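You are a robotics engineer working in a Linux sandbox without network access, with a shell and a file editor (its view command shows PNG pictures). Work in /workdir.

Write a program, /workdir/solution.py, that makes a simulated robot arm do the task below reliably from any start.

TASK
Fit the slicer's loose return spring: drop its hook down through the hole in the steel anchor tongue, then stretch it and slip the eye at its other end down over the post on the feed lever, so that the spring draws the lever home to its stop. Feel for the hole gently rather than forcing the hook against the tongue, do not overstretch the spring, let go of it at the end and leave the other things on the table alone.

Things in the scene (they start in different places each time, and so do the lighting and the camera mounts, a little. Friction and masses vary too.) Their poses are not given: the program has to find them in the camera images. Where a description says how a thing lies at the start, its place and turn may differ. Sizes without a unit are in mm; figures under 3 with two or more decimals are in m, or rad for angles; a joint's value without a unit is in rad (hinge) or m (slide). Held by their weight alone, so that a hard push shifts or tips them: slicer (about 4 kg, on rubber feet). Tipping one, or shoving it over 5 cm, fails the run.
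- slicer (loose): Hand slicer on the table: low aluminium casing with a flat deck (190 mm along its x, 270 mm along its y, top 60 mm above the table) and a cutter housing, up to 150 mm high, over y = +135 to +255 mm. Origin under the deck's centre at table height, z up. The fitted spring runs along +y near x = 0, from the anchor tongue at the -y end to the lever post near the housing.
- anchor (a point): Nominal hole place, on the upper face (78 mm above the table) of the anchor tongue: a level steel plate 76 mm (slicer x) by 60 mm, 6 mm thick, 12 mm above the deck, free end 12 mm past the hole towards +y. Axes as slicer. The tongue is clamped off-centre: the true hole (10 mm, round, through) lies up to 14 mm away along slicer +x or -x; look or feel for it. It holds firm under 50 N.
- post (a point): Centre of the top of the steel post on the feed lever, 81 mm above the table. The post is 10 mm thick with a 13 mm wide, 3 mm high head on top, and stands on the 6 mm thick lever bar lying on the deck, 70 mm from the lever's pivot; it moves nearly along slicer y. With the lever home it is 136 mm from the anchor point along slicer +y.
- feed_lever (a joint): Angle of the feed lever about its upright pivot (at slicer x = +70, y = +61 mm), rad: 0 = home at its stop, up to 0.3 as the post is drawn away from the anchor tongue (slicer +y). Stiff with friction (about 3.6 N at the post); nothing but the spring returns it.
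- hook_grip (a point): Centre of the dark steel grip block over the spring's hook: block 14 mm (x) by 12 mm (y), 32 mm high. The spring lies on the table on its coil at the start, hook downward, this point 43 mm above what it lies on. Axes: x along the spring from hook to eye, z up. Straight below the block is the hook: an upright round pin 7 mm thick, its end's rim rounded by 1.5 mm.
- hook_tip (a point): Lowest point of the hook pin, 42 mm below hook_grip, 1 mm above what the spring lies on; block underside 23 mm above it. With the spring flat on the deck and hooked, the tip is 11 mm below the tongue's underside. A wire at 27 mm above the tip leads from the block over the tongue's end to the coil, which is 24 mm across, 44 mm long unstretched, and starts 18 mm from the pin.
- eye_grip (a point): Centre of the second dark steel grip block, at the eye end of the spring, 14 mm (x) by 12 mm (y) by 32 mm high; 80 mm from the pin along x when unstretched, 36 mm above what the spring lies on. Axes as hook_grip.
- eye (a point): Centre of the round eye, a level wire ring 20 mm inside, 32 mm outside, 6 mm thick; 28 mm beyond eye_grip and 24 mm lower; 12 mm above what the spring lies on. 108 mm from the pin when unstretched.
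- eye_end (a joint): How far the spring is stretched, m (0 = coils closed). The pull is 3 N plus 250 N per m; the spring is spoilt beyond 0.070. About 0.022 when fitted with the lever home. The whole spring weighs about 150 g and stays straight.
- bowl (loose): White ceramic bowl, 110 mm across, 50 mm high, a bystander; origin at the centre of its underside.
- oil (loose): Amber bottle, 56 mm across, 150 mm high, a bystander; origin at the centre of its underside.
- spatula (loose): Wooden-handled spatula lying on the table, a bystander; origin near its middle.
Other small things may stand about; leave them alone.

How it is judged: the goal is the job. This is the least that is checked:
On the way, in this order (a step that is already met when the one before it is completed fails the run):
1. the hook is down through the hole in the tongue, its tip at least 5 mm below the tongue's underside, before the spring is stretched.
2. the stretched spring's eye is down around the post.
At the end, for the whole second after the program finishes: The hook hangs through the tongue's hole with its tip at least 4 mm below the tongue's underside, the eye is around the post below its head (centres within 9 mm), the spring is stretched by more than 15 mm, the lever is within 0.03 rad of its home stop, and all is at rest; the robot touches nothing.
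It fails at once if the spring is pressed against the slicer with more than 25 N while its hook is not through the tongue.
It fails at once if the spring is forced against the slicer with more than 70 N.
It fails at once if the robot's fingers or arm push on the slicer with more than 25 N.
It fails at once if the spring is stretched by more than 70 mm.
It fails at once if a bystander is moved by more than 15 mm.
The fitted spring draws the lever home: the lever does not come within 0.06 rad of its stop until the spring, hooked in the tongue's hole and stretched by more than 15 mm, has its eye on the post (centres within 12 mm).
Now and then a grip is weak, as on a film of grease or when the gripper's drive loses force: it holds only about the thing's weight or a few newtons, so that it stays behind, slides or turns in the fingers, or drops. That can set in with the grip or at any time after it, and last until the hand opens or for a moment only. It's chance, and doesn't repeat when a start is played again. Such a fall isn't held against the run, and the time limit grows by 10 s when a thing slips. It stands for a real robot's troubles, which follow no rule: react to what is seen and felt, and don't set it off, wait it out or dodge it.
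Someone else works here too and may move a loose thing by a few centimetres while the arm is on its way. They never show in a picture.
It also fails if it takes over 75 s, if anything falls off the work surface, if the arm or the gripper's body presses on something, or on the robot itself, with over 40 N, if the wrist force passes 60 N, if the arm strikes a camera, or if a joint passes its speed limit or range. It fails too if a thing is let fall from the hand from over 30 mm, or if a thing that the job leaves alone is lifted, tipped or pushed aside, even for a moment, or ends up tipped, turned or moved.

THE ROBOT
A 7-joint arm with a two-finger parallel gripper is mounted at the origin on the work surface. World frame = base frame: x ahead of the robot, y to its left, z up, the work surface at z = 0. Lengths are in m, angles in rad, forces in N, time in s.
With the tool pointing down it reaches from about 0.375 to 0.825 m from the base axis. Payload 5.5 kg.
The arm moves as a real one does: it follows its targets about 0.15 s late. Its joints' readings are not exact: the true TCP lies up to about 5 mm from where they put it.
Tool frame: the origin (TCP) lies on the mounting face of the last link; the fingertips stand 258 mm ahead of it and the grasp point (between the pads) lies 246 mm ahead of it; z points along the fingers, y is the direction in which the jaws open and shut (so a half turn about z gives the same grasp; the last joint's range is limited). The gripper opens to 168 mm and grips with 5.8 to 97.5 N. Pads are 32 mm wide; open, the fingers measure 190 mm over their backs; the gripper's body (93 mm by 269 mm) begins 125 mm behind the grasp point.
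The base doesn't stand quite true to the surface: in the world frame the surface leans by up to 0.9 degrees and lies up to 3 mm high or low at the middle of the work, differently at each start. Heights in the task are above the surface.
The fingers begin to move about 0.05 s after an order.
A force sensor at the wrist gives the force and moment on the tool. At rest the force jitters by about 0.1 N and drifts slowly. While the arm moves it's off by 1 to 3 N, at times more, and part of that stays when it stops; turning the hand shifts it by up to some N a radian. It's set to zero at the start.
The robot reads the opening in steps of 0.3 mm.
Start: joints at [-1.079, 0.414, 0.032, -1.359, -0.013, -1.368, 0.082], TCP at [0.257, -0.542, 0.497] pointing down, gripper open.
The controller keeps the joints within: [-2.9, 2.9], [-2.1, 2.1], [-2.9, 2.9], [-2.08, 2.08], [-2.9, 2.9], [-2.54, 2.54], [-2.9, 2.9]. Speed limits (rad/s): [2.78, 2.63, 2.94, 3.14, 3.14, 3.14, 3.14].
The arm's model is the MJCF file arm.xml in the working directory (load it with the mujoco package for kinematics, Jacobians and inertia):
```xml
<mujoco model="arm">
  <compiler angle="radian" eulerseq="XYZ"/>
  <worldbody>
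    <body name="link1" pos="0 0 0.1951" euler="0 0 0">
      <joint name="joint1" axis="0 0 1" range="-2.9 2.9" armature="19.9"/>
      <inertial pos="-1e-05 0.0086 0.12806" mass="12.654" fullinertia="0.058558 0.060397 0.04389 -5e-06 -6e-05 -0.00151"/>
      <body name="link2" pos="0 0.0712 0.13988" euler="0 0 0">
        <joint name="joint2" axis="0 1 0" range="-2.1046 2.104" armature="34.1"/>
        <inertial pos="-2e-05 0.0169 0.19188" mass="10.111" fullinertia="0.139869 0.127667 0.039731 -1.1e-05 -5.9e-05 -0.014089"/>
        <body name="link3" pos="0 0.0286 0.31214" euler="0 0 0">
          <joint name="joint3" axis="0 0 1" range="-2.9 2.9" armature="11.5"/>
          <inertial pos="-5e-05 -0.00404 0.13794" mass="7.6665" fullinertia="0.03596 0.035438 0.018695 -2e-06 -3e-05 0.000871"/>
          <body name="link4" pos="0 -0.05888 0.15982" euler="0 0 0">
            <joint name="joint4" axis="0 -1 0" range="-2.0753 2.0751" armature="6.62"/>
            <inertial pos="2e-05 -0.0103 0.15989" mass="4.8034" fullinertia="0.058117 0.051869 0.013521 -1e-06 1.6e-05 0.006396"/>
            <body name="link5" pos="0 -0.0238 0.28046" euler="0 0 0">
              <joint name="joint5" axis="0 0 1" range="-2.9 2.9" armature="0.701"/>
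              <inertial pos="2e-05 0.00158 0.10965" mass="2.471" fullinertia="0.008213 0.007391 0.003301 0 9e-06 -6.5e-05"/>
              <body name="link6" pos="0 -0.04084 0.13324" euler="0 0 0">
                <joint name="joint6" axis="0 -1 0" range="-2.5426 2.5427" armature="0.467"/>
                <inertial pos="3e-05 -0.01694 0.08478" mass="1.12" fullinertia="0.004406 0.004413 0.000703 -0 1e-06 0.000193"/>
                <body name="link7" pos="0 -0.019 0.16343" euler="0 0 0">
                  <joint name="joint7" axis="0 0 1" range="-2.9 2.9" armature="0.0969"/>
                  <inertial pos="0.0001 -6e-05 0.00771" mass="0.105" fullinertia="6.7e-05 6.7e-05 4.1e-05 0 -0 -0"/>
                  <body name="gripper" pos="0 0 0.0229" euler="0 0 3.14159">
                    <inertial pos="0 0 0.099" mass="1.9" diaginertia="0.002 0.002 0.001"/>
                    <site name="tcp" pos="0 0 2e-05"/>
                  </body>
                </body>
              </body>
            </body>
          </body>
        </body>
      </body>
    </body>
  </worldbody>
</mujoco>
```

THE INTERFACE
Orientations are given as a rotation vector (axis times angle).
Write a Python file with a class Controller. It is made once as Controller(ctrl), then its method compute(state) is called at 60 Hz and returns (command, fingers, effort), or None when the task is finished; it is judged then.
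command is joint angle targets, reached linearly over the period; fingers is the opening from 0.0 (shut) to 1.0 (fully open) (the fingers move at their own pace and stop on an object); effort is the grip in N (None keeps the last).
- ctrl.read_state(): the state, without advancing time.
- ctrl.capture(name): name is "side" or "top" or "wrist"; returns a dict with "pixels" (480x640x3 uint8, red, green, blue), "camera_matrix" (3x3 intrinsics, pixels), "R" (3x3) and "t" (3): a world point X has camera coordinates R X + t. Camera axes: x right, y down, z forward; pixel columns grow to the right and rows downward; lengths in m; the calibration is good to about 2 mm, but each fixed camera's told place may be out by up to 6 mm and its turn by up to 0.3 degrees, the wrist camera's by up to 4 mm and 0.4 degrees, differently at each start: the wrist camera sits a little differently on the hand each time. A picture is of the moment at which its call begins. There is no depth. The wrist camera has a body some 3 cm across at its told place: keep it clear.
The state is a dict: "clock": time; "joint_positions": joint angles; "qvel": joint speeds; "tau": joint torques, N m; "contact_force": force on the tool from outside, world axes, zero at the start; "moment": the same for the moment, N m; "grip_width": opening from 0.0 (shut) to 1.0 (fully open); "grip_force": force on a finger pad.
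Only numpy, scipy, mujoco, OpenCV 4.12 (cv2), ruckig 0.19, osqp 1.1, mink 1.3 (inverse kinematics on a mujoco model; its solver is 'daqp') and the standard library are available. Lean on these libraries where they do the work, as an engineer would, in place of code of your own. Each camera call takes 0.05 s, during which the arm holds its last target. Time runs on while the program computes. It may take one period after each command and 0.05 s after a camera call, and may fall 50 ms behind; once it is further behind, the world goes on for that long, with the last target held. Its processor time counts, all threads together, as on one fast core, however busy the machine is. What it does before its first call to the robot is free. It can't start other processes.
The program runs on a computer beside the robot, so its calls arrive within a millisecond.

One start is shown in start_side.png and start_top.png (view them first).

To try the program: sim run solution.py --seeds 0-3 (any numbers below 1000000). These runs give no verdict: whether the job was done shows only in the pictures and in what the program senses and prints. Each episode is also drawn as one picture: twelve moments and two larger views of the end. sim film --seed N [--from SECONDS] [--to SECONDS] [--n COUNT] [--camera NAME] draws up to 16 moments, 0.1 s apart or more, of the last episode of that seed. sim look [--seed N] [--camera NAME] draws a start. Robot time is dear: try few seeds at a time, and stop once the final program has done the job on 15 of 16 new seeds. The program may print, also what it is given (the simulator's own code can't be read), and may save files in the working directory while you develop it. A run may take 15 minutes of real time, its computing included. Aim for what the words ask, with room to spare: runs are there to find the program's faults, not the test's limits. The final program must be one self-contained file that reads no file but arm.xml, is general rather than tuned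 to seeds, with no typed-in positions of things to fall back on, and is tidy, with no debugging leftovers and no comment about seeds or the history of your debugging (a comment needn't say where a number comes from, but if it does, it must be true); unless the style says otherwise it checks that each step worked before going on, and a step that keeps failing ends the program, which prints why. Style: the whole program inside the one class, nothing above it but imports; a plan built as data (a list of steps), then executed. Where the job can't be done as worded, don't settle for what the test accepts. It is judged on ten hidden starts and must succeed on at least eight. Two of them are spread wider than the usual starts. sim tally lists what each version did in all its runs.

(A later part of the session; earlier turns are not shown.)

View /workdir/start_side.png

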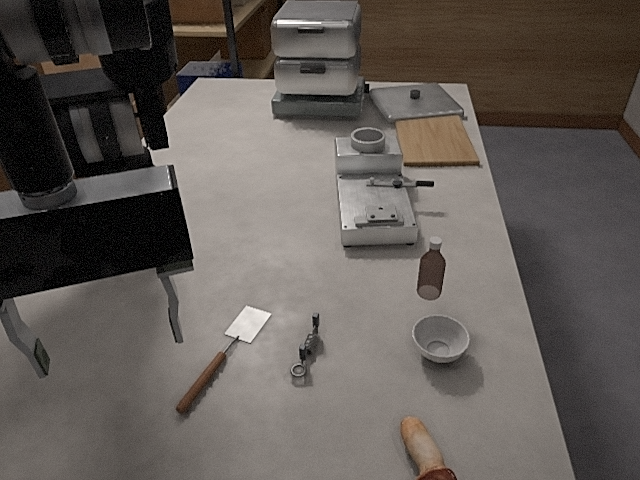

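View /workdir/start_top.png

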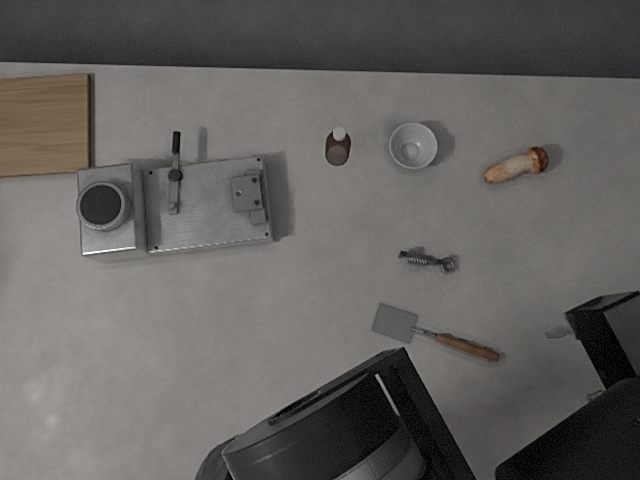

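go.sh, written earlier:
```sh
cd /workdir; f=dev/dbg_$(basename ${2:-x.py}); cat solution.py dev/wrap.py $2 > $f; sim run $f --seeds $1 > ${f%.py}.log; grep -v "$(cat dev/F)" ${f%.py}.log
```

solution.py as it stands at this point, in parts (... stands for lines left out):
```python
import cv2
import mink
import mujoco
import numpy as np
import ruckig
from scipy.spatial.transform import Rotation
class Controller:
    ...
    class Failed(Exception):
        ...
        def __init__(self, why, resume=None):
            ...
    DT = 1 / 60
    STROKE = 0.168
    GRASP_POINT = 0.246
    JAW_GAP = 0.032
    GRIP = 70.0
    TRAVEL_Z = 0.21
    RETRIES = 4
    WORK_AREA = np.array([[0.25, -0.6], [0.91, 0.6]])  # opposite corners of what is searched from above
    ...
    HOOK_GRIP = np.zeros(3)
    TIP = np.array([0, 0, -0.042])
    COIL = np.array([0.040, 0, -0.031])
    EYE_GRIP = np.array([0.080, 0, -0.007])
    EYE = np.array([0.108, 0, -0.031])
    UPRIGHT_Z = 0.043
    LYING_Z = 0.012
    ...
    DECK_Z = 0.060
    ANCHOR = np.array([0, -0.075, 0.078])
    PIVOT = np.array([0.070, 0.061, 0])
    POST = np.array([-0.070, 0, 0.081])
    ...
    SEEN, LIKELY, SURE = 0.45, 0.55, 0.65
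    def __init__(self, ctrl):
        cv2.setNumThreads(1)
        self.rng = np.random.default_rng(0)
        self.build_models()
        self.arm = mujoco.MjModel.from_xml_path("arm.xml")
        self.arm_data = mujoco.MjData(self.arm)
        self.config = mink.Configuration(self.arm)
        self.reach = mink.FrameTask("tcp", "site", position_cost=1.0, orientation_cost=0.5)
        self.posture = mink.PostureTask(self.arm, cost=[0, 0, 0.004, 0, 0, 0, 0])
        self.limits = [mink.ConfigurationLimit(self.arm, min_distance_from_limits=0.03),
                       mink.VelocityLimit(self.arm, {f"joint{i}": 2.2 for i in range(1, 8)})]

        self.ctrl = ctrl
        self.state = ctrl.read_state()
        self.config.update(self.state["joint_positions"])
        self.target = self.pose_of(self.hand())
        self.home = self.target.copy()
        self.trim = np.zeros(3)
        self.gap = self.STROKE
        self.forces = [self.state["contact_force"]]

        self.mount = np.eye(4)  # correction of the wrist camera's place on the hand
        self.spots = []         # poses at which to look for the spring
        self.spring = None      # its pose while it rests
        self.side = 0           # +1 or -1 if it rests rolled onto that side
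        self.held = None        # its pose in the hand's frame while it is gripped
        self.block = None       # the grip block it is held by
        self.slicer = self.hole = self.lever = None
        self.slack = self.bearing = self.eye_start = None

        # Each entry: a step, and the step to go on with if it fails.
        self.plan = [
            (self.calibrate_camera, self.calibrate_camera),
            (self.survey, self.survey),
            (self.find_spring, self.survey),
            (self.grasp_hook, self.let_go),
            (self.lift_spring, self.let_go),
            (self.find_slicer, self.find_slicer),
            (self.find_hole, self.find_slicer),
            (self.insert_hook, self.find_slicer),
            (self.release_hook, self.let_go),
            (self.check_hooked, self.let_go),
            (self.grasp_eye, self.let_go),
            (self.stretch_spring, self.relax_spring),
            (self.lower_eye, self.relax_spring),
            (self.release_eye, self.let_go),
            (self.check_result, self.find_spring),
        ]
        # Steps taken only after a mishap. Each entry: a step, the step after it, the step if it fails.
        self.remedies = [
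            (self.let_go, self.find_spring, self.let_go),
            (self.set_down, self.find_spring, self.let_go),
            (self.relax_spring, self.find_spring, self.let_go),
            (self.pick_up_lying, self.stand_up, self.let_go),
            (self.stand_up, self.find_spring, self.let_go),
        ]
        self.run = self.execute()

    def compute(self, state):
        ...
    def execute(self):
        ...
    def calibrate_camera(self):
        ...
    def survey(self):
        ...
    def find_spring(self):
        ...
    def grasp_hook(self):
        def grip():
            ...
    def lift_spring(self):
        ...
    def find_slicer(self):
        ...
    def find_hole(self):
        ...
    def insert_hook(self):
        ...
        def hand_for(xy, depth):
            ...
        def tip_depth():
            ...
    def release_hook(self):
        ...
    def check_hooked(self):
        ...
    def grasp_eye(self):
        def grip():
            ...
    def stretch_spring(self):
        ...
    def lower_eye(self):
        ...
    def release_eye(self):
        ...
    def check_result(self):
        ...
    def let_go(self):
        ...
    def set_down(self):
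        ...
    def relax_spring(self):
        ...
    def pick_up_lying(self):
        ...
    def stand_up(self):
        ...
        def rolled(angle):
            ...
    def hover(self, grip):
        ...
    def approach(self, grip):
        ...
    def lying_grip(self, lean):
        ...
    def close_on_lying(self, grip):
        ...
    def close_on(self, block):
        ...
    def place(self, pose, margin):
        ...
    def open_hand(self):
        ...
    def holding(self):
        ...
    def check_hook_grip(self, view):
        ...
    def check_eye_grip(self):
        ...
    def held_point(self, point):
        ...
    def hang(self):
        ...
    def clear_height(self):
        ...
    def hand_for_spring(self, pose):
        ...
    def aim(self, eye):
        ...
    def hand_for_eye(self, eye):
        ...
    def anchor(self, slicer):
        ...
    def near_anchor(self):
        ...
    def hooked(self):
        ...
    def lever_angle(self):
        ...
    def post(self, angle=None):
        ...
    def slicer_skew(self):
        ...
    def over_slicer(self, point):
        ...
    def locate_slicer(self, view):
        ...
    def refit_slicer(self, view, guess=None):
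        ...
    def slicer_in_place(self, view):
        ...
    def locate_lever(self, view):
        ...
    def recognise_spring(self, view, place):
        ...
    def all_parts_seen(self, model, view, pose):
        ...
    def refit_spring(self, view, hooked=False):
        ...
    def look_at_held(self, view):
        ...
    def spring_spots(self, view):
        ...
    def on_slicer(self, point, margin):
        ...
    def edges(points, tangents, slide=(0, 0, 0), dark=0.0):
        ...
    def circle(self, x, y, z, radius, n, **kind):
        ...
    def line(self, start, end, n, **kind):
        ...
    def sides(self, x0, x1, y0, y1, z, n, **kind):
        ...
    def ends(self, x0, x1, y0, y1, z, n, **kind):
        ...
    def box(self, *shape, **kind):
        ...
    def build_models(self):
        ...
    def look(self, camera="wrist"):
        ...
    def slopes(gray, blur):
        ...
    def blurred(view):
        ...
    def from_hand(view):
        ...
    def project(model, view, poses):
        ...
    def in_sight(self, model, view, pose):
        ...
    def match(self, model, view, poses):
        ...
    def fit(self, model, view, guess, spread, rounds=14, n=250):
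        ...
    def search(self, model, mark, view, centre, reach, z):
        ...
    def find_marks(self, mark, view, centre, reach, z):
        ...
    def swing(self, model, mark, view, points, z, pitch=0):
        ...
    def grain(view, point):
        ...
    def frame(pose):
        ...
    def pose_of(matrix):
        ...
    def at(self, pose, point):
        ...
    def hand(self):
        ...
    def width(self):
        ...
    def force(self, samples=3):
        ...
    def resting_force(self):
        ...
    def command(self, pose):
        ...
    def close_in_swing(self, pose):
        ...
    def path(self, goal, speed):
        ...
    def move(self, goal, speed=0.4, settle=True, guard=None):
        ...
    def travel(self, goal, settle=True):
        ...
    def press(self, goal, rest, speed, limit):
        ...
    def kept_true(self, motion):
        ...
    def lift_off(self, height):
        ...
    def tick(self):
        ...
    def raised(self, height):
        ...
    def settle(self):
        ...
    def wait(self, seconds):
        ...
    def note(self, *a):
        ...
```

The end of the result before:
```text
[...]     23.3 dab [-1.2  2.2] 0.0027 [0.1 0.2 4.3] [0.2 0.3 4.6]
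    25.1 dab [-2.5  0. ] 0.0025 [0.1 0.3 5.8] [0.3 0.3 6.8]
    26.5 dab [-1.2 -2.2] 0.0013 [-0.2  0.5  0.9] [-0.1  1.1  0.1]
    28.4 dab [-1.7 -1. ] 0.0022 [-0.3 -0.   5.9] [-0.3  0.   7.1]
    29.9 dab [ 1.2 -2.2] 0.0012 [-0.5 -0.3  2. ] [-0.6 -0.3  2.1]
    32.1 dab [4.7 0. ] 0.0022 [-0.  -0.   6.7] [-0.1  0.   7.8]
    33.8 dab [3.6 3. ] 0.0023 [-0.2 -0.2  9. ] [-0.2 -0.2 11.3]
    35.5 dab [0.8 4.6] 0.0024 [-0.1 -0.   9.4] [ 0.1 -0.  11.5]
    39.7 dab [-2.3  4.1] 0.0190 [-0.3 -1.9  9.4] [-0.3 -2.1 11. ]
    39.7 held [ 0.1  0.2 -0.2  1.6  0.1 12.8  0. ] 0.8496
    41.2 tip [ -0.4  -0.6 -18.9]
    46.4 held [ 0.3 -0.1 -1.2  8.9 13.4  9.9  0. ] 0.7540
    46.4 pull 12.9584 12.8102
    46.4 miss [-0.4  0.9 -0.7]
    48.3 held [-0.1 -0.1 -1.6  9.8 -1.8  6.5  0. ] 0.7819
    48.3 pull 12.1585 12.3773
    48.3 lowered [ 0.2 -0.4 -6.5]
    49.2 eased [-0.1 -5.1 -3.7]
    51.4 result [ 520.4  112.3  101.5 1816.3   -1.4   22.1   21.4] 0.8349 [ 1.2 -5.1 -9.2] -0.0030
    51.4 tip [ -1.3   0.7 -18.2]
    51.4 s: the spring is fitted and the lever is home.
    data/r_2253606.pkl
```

```bash
cd /workdir && python3 - <<'E'
s=open('solution.py').read()
s=s.replace("""        self.slicer = self.hole = self.lever = None
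        self.slack = self.bearing = self.eye_start = None
""","""        self.slicer = None      # the slicer's pose
        self.lever = None       # the lever's pose, at its pivot
        self.hole = None        # the middle of the hole, on the tongue's upper face
        self.slack = None       # the wrist force before the eye end is gripped
        self.eye_start = None   # where the eye lay when it was gripped
        self.bearing = None     # the hand's turn then, relative to the line from the hole to the eye
""").replace("        self.trim = np.zeros(3)\n","        self.trim = np.zeros(3)  # added to the target against the arm's sag\n")
open('dev/src.py','w').write(s)
open('dev/strip.py','w').write('''s=open('/workdir/dev/src.py').read()
s=s[:s.index("\\n    def note(self")]
open('/workdir/solution.py','w').write(''.join(l for l in s.splitlines(True) if 'self.note(' not in l))
''')
E
python3 dev/strip.py; sed -i 's/cat solution.py/cat dev\/src.py/' dev/go.sh; sed -i 's#solution.py#dev/src.py#g' dev/ed.py; cat dev/ed.py; grep -n "note\|seed" solution.py; tail -5 solution.py; awk 'length>120' solution.py; python3 -m pyflakes solution.py 2>&1 | head; wc -l solution.py; sim run solution.py --seeds 100-103
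```

```text
def sub(*pairs):
    s=open('/workdir/dev/src.py').read()
    for a,b in zip(pairs[::2],pairs[1::2]):
        assert s.count(a)==1,(s.count(a),a); s=s.replace(a,b)
    open('/workdir/dev/src.py','w').write(s)
def method(name,new):
    s=open('/workdir/dev/src.py').read()
    a=s.index('    def %s('%name)
    import re
    m=re.search(r'\n\n    (def |@|# ----)|\Z',s[a:]); b=a+m.start()
    open('/workdir/dev/src.py','w').write(s[:a]+new.strip('\n')+s[b:])
            yield from self.tick()

    def wait(self, seconds):
        for _ in range(round(seconds / self.DT)):
            yield from self.tick()
1034 solution.py
seed 100: ran (33.74 s, 2.01 s of it while the program computed)
  peaks (forces smoothed over 0.04 s; joint_speed as a share of its limit): {'wrist_N': 13.64, 'joint_speed': 0.52}
  printed:
    32.0 s: the spring is fitted and the lever is home.
seed 101: ran (35.97 s, 2.43 s of it while the program computed)
  peaks (forces smoothed over 0.04 s; joint_speed as a share of its limit): {'wrist_N': 14.22, 'joint_speed': 0.7}
  printed:
    34.2 s: the spring is fitted and the lever is home.
seed 102: ran (33.01 s, 2.11 s of it while the program computed)
  peaks (forces smoothed over 0.04 s; joint_speed as a share of its limit): {'wrist_N': 12.84, 'joint_speed': 0.41}; upsets: ['spring was moved 26 mm at 2.4 s']
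  printed:
    31.3 s: the spring is fitted and the lever is home.
seed 103: ran (33.71 s, 2.29 s of it while the program computed)
  peaks (forces smoothed over 0.04 s; joint_speed as a share of its limit): {'wrist_N': 12.85, 'joint_speed': 0.51}; upsets: ['spring was moved 18 mm at 2.0 s']
  printed:
    32.0 s: the spring is fitted and the lever is home.
seed 100 drawn, picture: /workdir/pics/film_31_100.png
seed 101 drawn, picture: /workdir/pics/film_31_101.png
seed 102 drawn, picture: /workdir/pics/film_31_102.png
seed 103 drawn, picture: /workdir/pics/film_31_103.png
4 run
```

View /workdir/pics/film_31_100.png

View /workdir/pics/film_31_102.png

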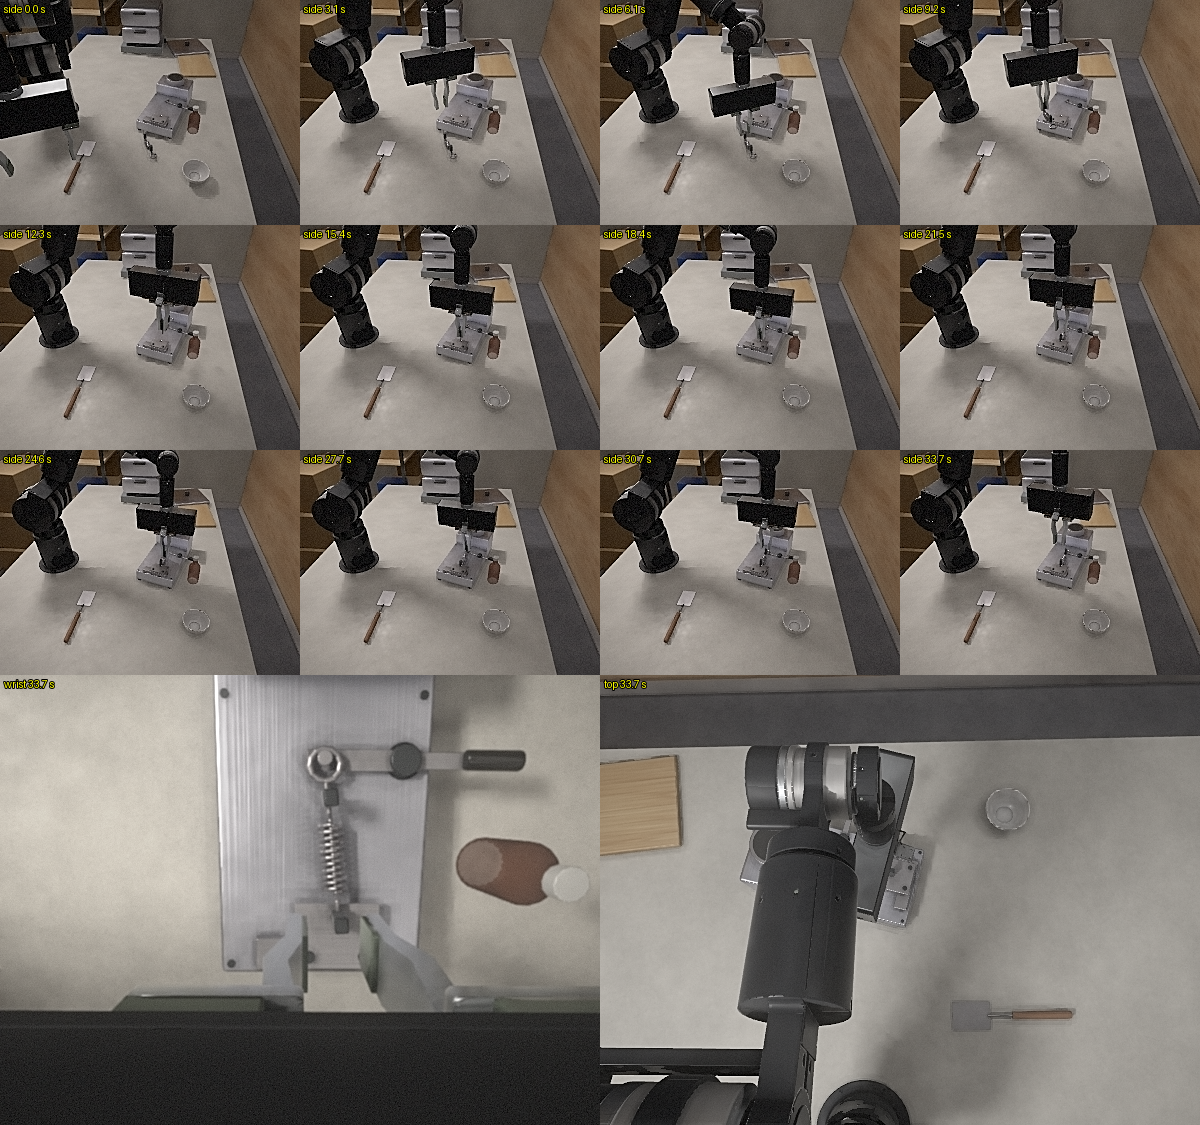

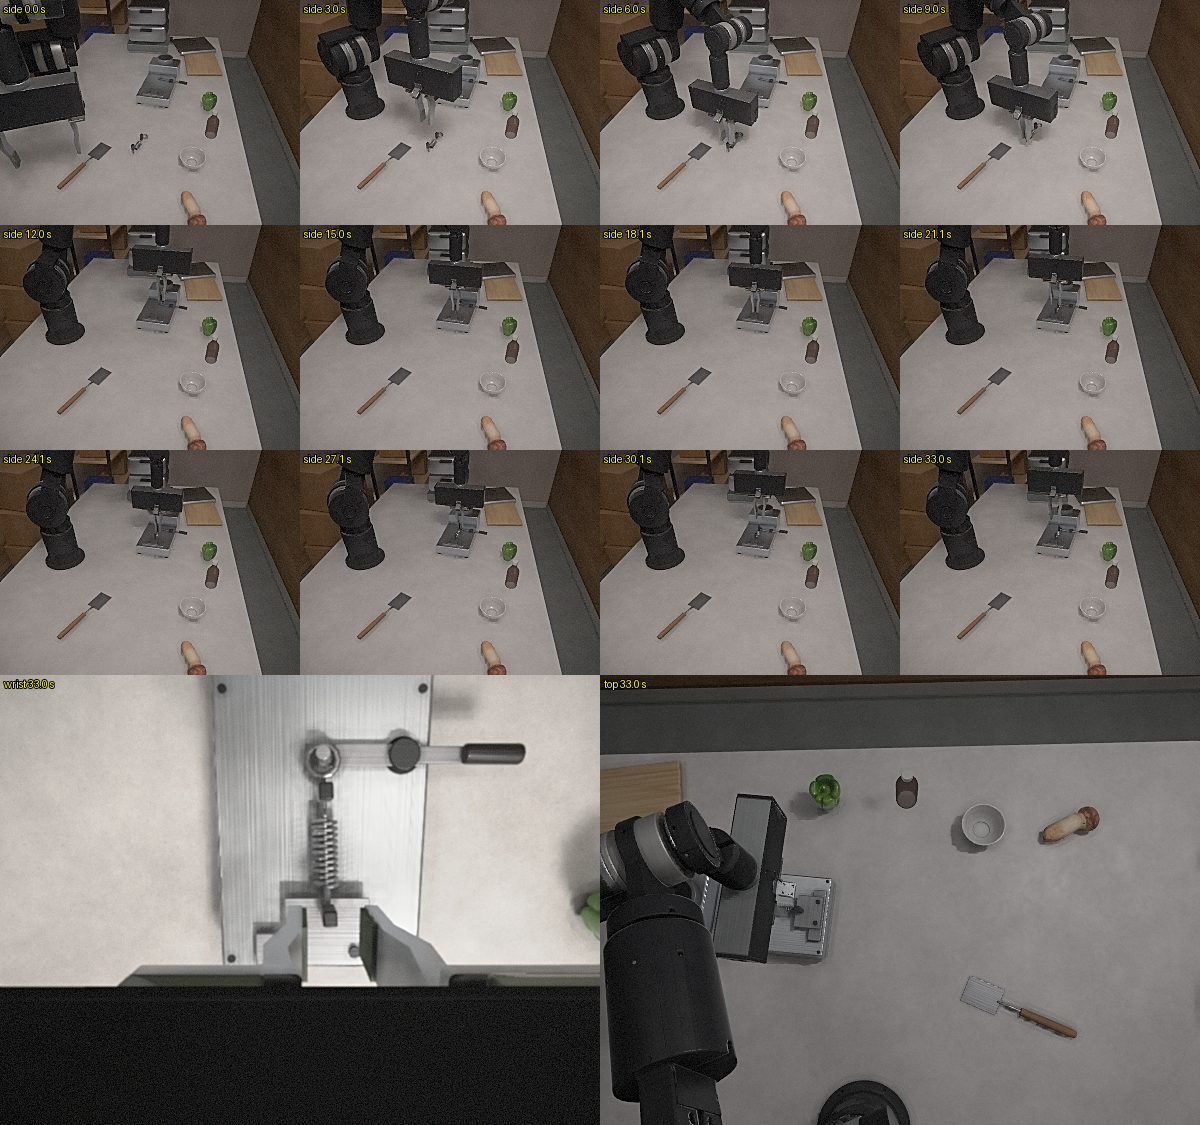

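```bash
cd /workdir && sim run solution.py --seeds 104-107
```

```text
seed 104: ran (34.08 s, 2.06 s of it while the program computed)
  peaks (forces smoothed over 0.04 s; joint_speed as a share of its limit): {'wrist_N': 13.51, 'joint_speed': 0.61}
  printed:
    32.4 s: the spring is fitted and the lever is home.
seed 105: ran (32.97 s, 1.92 s of it while the program computed)
  peaks (forces smoothed over 0.04 s; joint_speed as a share of its limit): {'wrist_N': 12.45, 'joint_speed': 0.45}; upsets: ['spring was moved 29 mm at 3.2 s']
  printed:
    31.3 s: the spring is fitted and the lever is home.
seed 106: ran (35.13 s, 1.97 s of it while the program computed)
  peaks (forces smoothed over 0.04 s; joint_speed as a share of its limit): {'wrist_N': 12.38, 'joint_speed': 0.7}
  printed:
    33.4 s: the spring is fitted and the lever is home.
seed 107: ran (31.97 s, 1.78 s of it while the program computed)
  peaks (forces smoothed over 0.04 s; joint_speed as a share of its limit): {'wrist_N': 12.18, 'joint_speed': 0.38}
  printed:
    30.3 s: the spring is fitted and the lever is home.
seed 104 drawn, picture: /workdir/pics/film_35_104.png
seed 105 drawn, picture: /workdir/pics/film_35_105.png
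seed 106 drawn, picture: /workdir/pics/film_35_106.png
seed 107 drawn, picture: /workdir/pics/film_35_107.png
4 run
```

```bash
cd /workdir && sim run solution.py --seeds 108-111
```

```text
seed 108: ran (33.07 s, 1.96 s of it while the program computed)
  peaks (forces smoothed over 0.04 s; joint_speed as a share of its limit): {'wrist_N': 11.86, 'joint_speed': 0.53}; upsets: ['spring was moved 27 mm at 2.9 s']
  printed:
    31.4 s: the spring is fitted and the lever is home.
seed 109: ran (31.66 s, 2.04 s of it while the program computed)
  peaks (forces smoothed over 0.04 s; joint_speed as a share of its limit): {'wrist_N': 12.39, 'joint_speed': 0.33}
  printed:
    30.0 s: the spring is fitted and the lever is home.
seed 110: ran (34.55 s, 2.42 s of it while the program computed)
  peaks (forces smoothed over 0.04 s; joint_speed as a share of its limit): {'wrist_N': 13.93, 'joint_speed': 0.51}
  printed:
    32.8 s: the spring is fitted and the lever is home.
seed 111: ran (32.17 s, 2.47 s of it while the program computed)
  peaks (forces smoothed over 0.04 s; joint_speed as a share of its limit): {'wrist_N': 12.54, 'joint_speed': 0.4}
  printed:
    30.4 s: the spring is fitted and the lever is home.
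seed 108 drawn, picture: /workdir/pics/film_39_108.png
seed 109 drawn, picture: /workdir/pics/film_39_109.png
seed 110 drawn, picture: /workdir/pics/film_39_110.png
seed 111 drawn, picture: /workdir/pics/film_39_111.png
4 run
```

```bash
cd /workdir && sim run solution.py --seeds 112-115
```

```text
seed 112: ran (33.56 s, 1.81 s of it while the program computed)
  peaks (forces smoothed over 0.04 s; joint_speed as a share of its limit): {'wrist_N': 13.03, 'joint_speed': 0.56}
  printed:
    31.8 s: the spring is fitted and the lever is home.
seed 113: ran (39.48 s, 2.4 s of it while the program computed)
  peaks (forces smoothed over 0.04 s; joint_speed as a share of its limit): {'wrist_N': 14.79, 'joint_speed': 0.51}
  printed:
    14.7 s, insert_hook: the slicer has moved
    37.7 s: the spring is fitted and the lever is home.
seed 114: ran (33.71 s, 1.81 s of it while the program computed)
  peaks (forces smoothed over 0.04 s; joint_speed as a share of its limit): {'wrist_N': 13.68, 'joint_speed': 0.5}
  printed:
    32.0 s: the spring is fitted and the lever is home.
seed 115: ran (33.65 s, 1.7 s of it while the program computed)
  peaks (forces smoothed over 0.04 s; joint_speed as a share of its limit): {'wrist_N': 12.86, 'joint_speed': 0.68}
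  printed:
    32.0 s: the spring is fitted and the lever is home.
seed 112 drawn, picture: /workdir/pics/film_43_112.png
seed 113 drawn, picture: /workdir/pics/film_43_113.png
seed 114 drawn, picture: /workdir/pics/film_43_114.png
seed 115 drawn, picture: /workdir/pics/film_43_115.png
4 run
```

```bash
cd /workdir && python3 - <<'E'
import cv2,glob,numpy as np
t=[]
for s in range(100,116):
    im=cv2.imread(glob.glob(f'pics/film_*_{s}.png')[0])[675:1005,190:540].copy()
    cv2.putText(im,str(s),(5,25),0,0.8,(0,0,255),2); t.append(im)
cv2.imwrite('data/ends.png',np.vstack([np.hstack(t[i:i+4]) for i in range(0,16,4)]))
E
sim tally
```

View /workdir/data/ends.png

View /workdir/pics/film_43_113.png

```text
versions 1-11: 16 runs
version 12, dev/dbg.py: 1 runs, on seeds 7; peak wrist force 2 N, highest fall 0 mm, largest shift of a thing to be left alone 0 mm
version 13, dev/dbg.py: 1 runs, on seeds 8; peak wrist force 16 N, highest fall 0 mm, largest shift of a thing to be left alone 0 mm
version 14, dev/dbg.py: 1 runs, on seeds 9; peak wrist force 14 N, highest fall 0 mm, largest shift of a thing to be left alone 0 mm
version 15, dev/dbg.py: 1 runs, on seeds 11; peak wrist force 4 N, highest fall 0 mm, largest shift of a thing to be left alone 0 mm
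version 16, dev/dbg.py: 1 runs, on seeds 10; peak wrist force 12 N, highest fall 132 mm, largest shift of a thing to be left alone 0 mm
version 17, dev/dbg_i3.py: 1 runs, on seeds 12; peak wrist force 13 N, highest fall 0 mm, largest shift of a thing to be left alone 0 mm
version 18, dev/dbg_i4.py: 1 runs, on seeds 11; peak wrist force 14 N, highest fall 0 mm, largest shift of a thing to be left alone 0 mm
version 19, dev/dbg_i5.py: 1 runs, on seeds 13; peak wrist force 14 N, highest fall 0 mm, largest shift of a thing to be left alone 0 mm
version 20, dev/dbg_i5.py: 1 runs, on seeds 14; peak wrist force 13 N, highest fall 82 mm, largest shift of a thing to be left alone 0 mm
version 21, dev/dbg_i6.py: 1 runs, on seeds 15; peak wrist force 12 N, highest fall 2 mm, largest shift of a thing to be left alone 0 mm
version 22, dev/dbg_i2.py: 1 runs, on seeds 8; peak wrist force 14 N, highest fall 0 mm, largest shift of a thing to be left alone 0 mm
version 23, solution.py as it stands: 16 runs, on seeds 100-115; peak wrist force 15 N, highest fall 0 mm, largest shift of a thing to be left alone 0 mm
```

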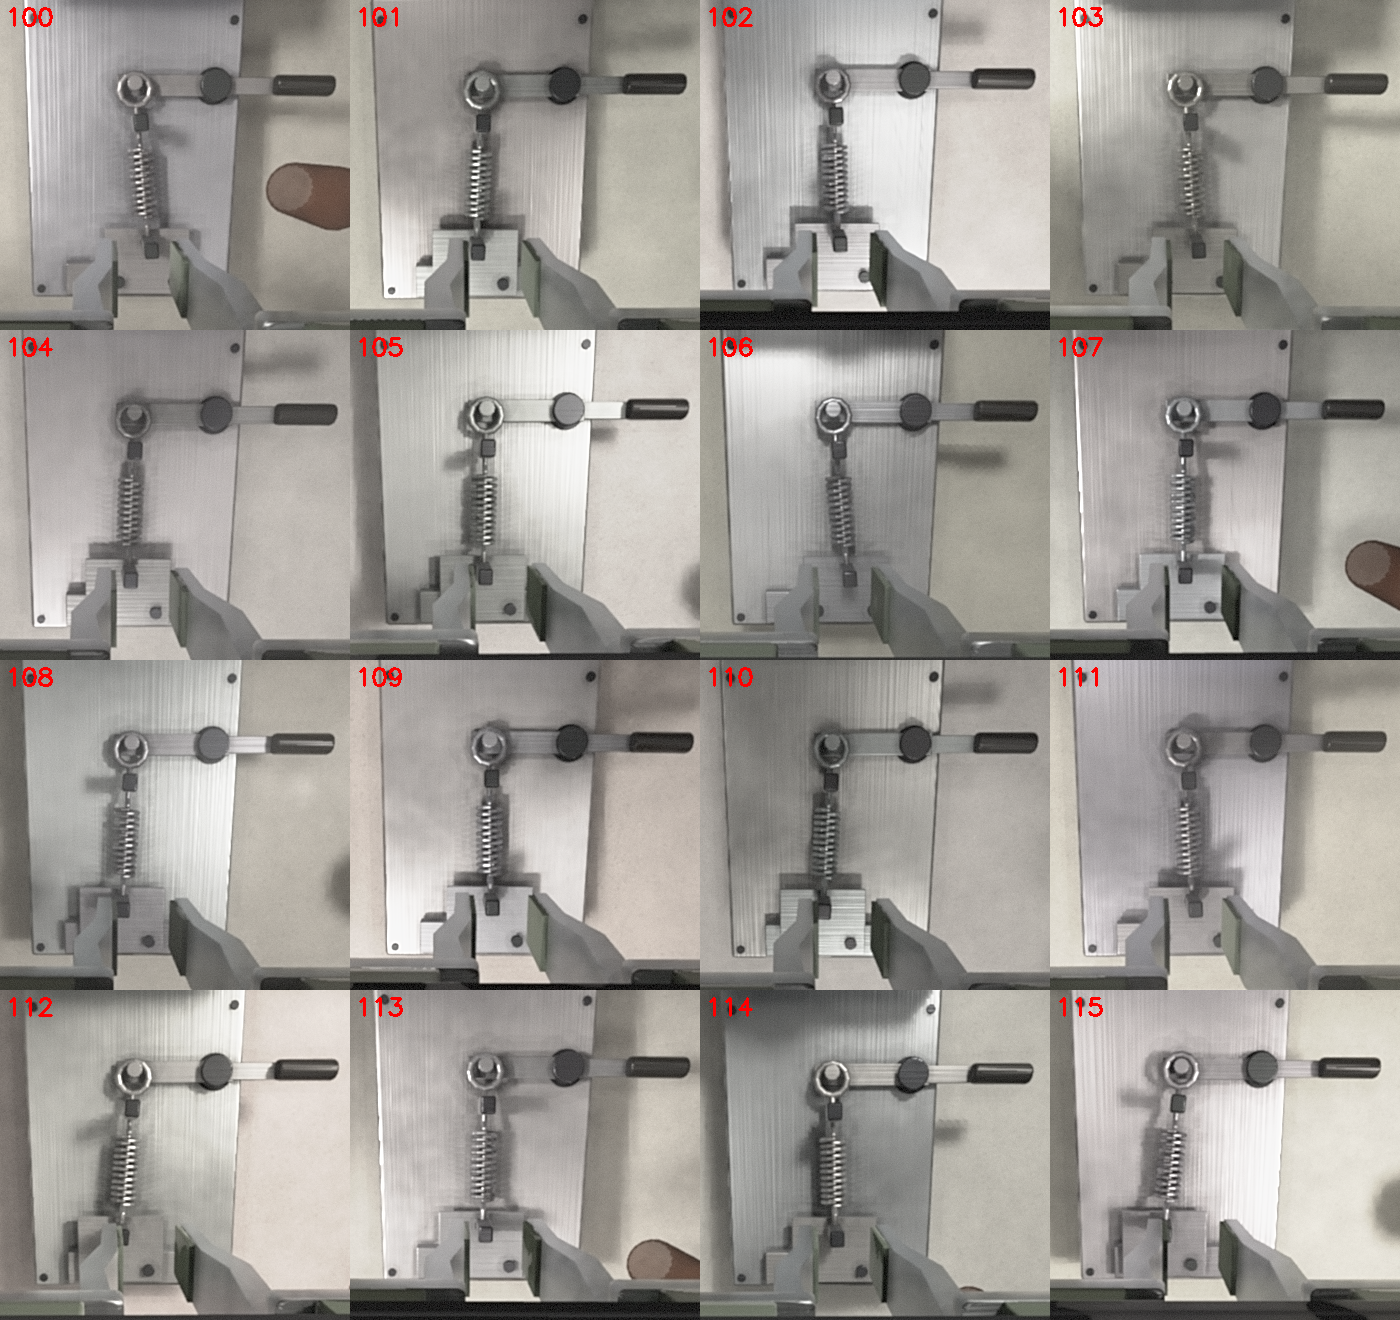

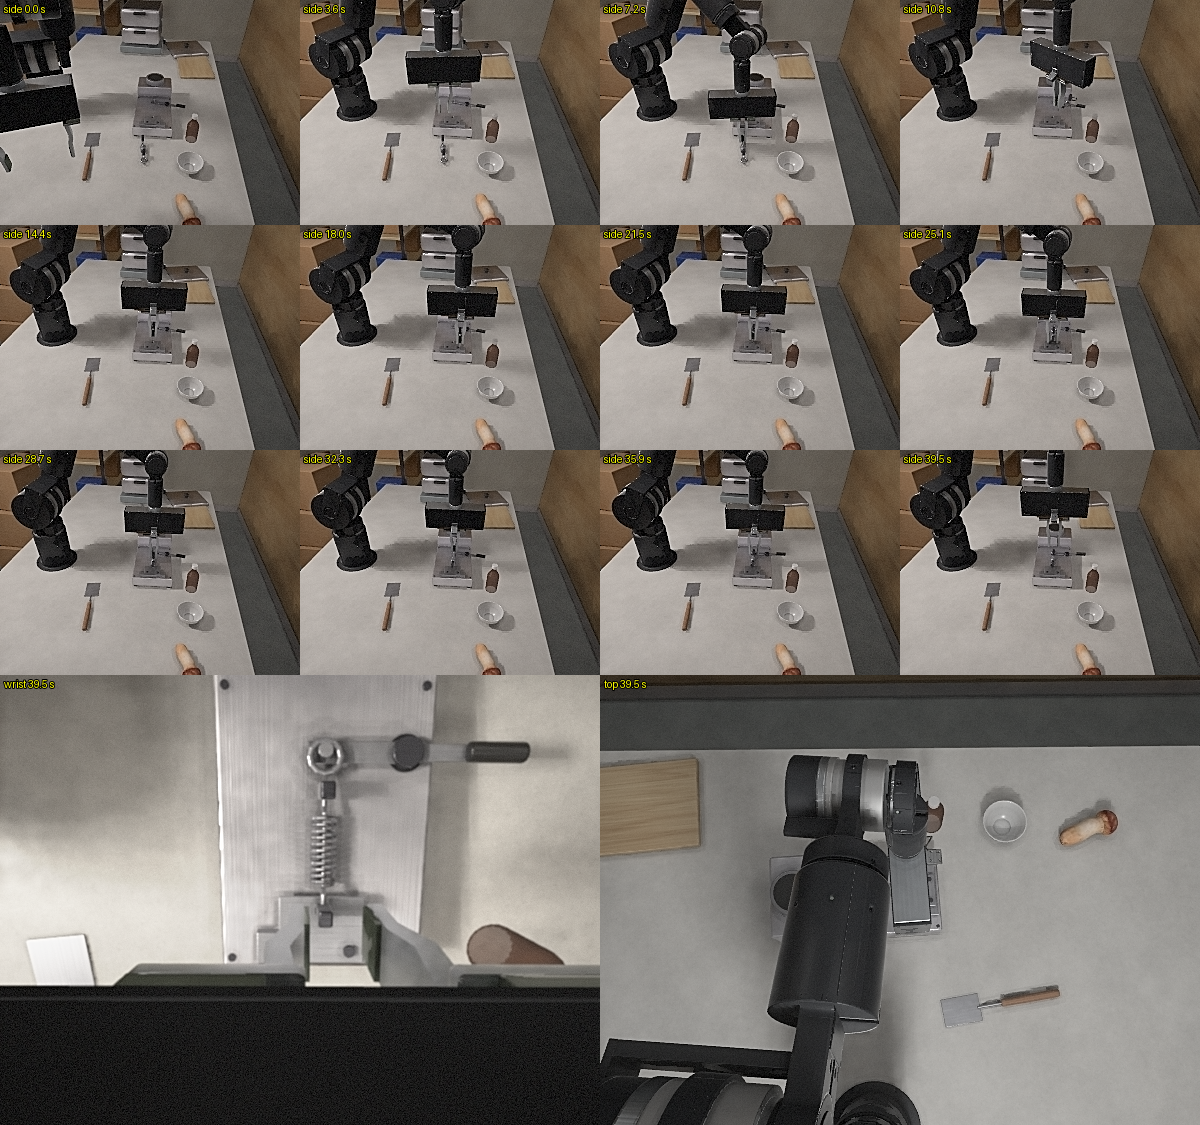

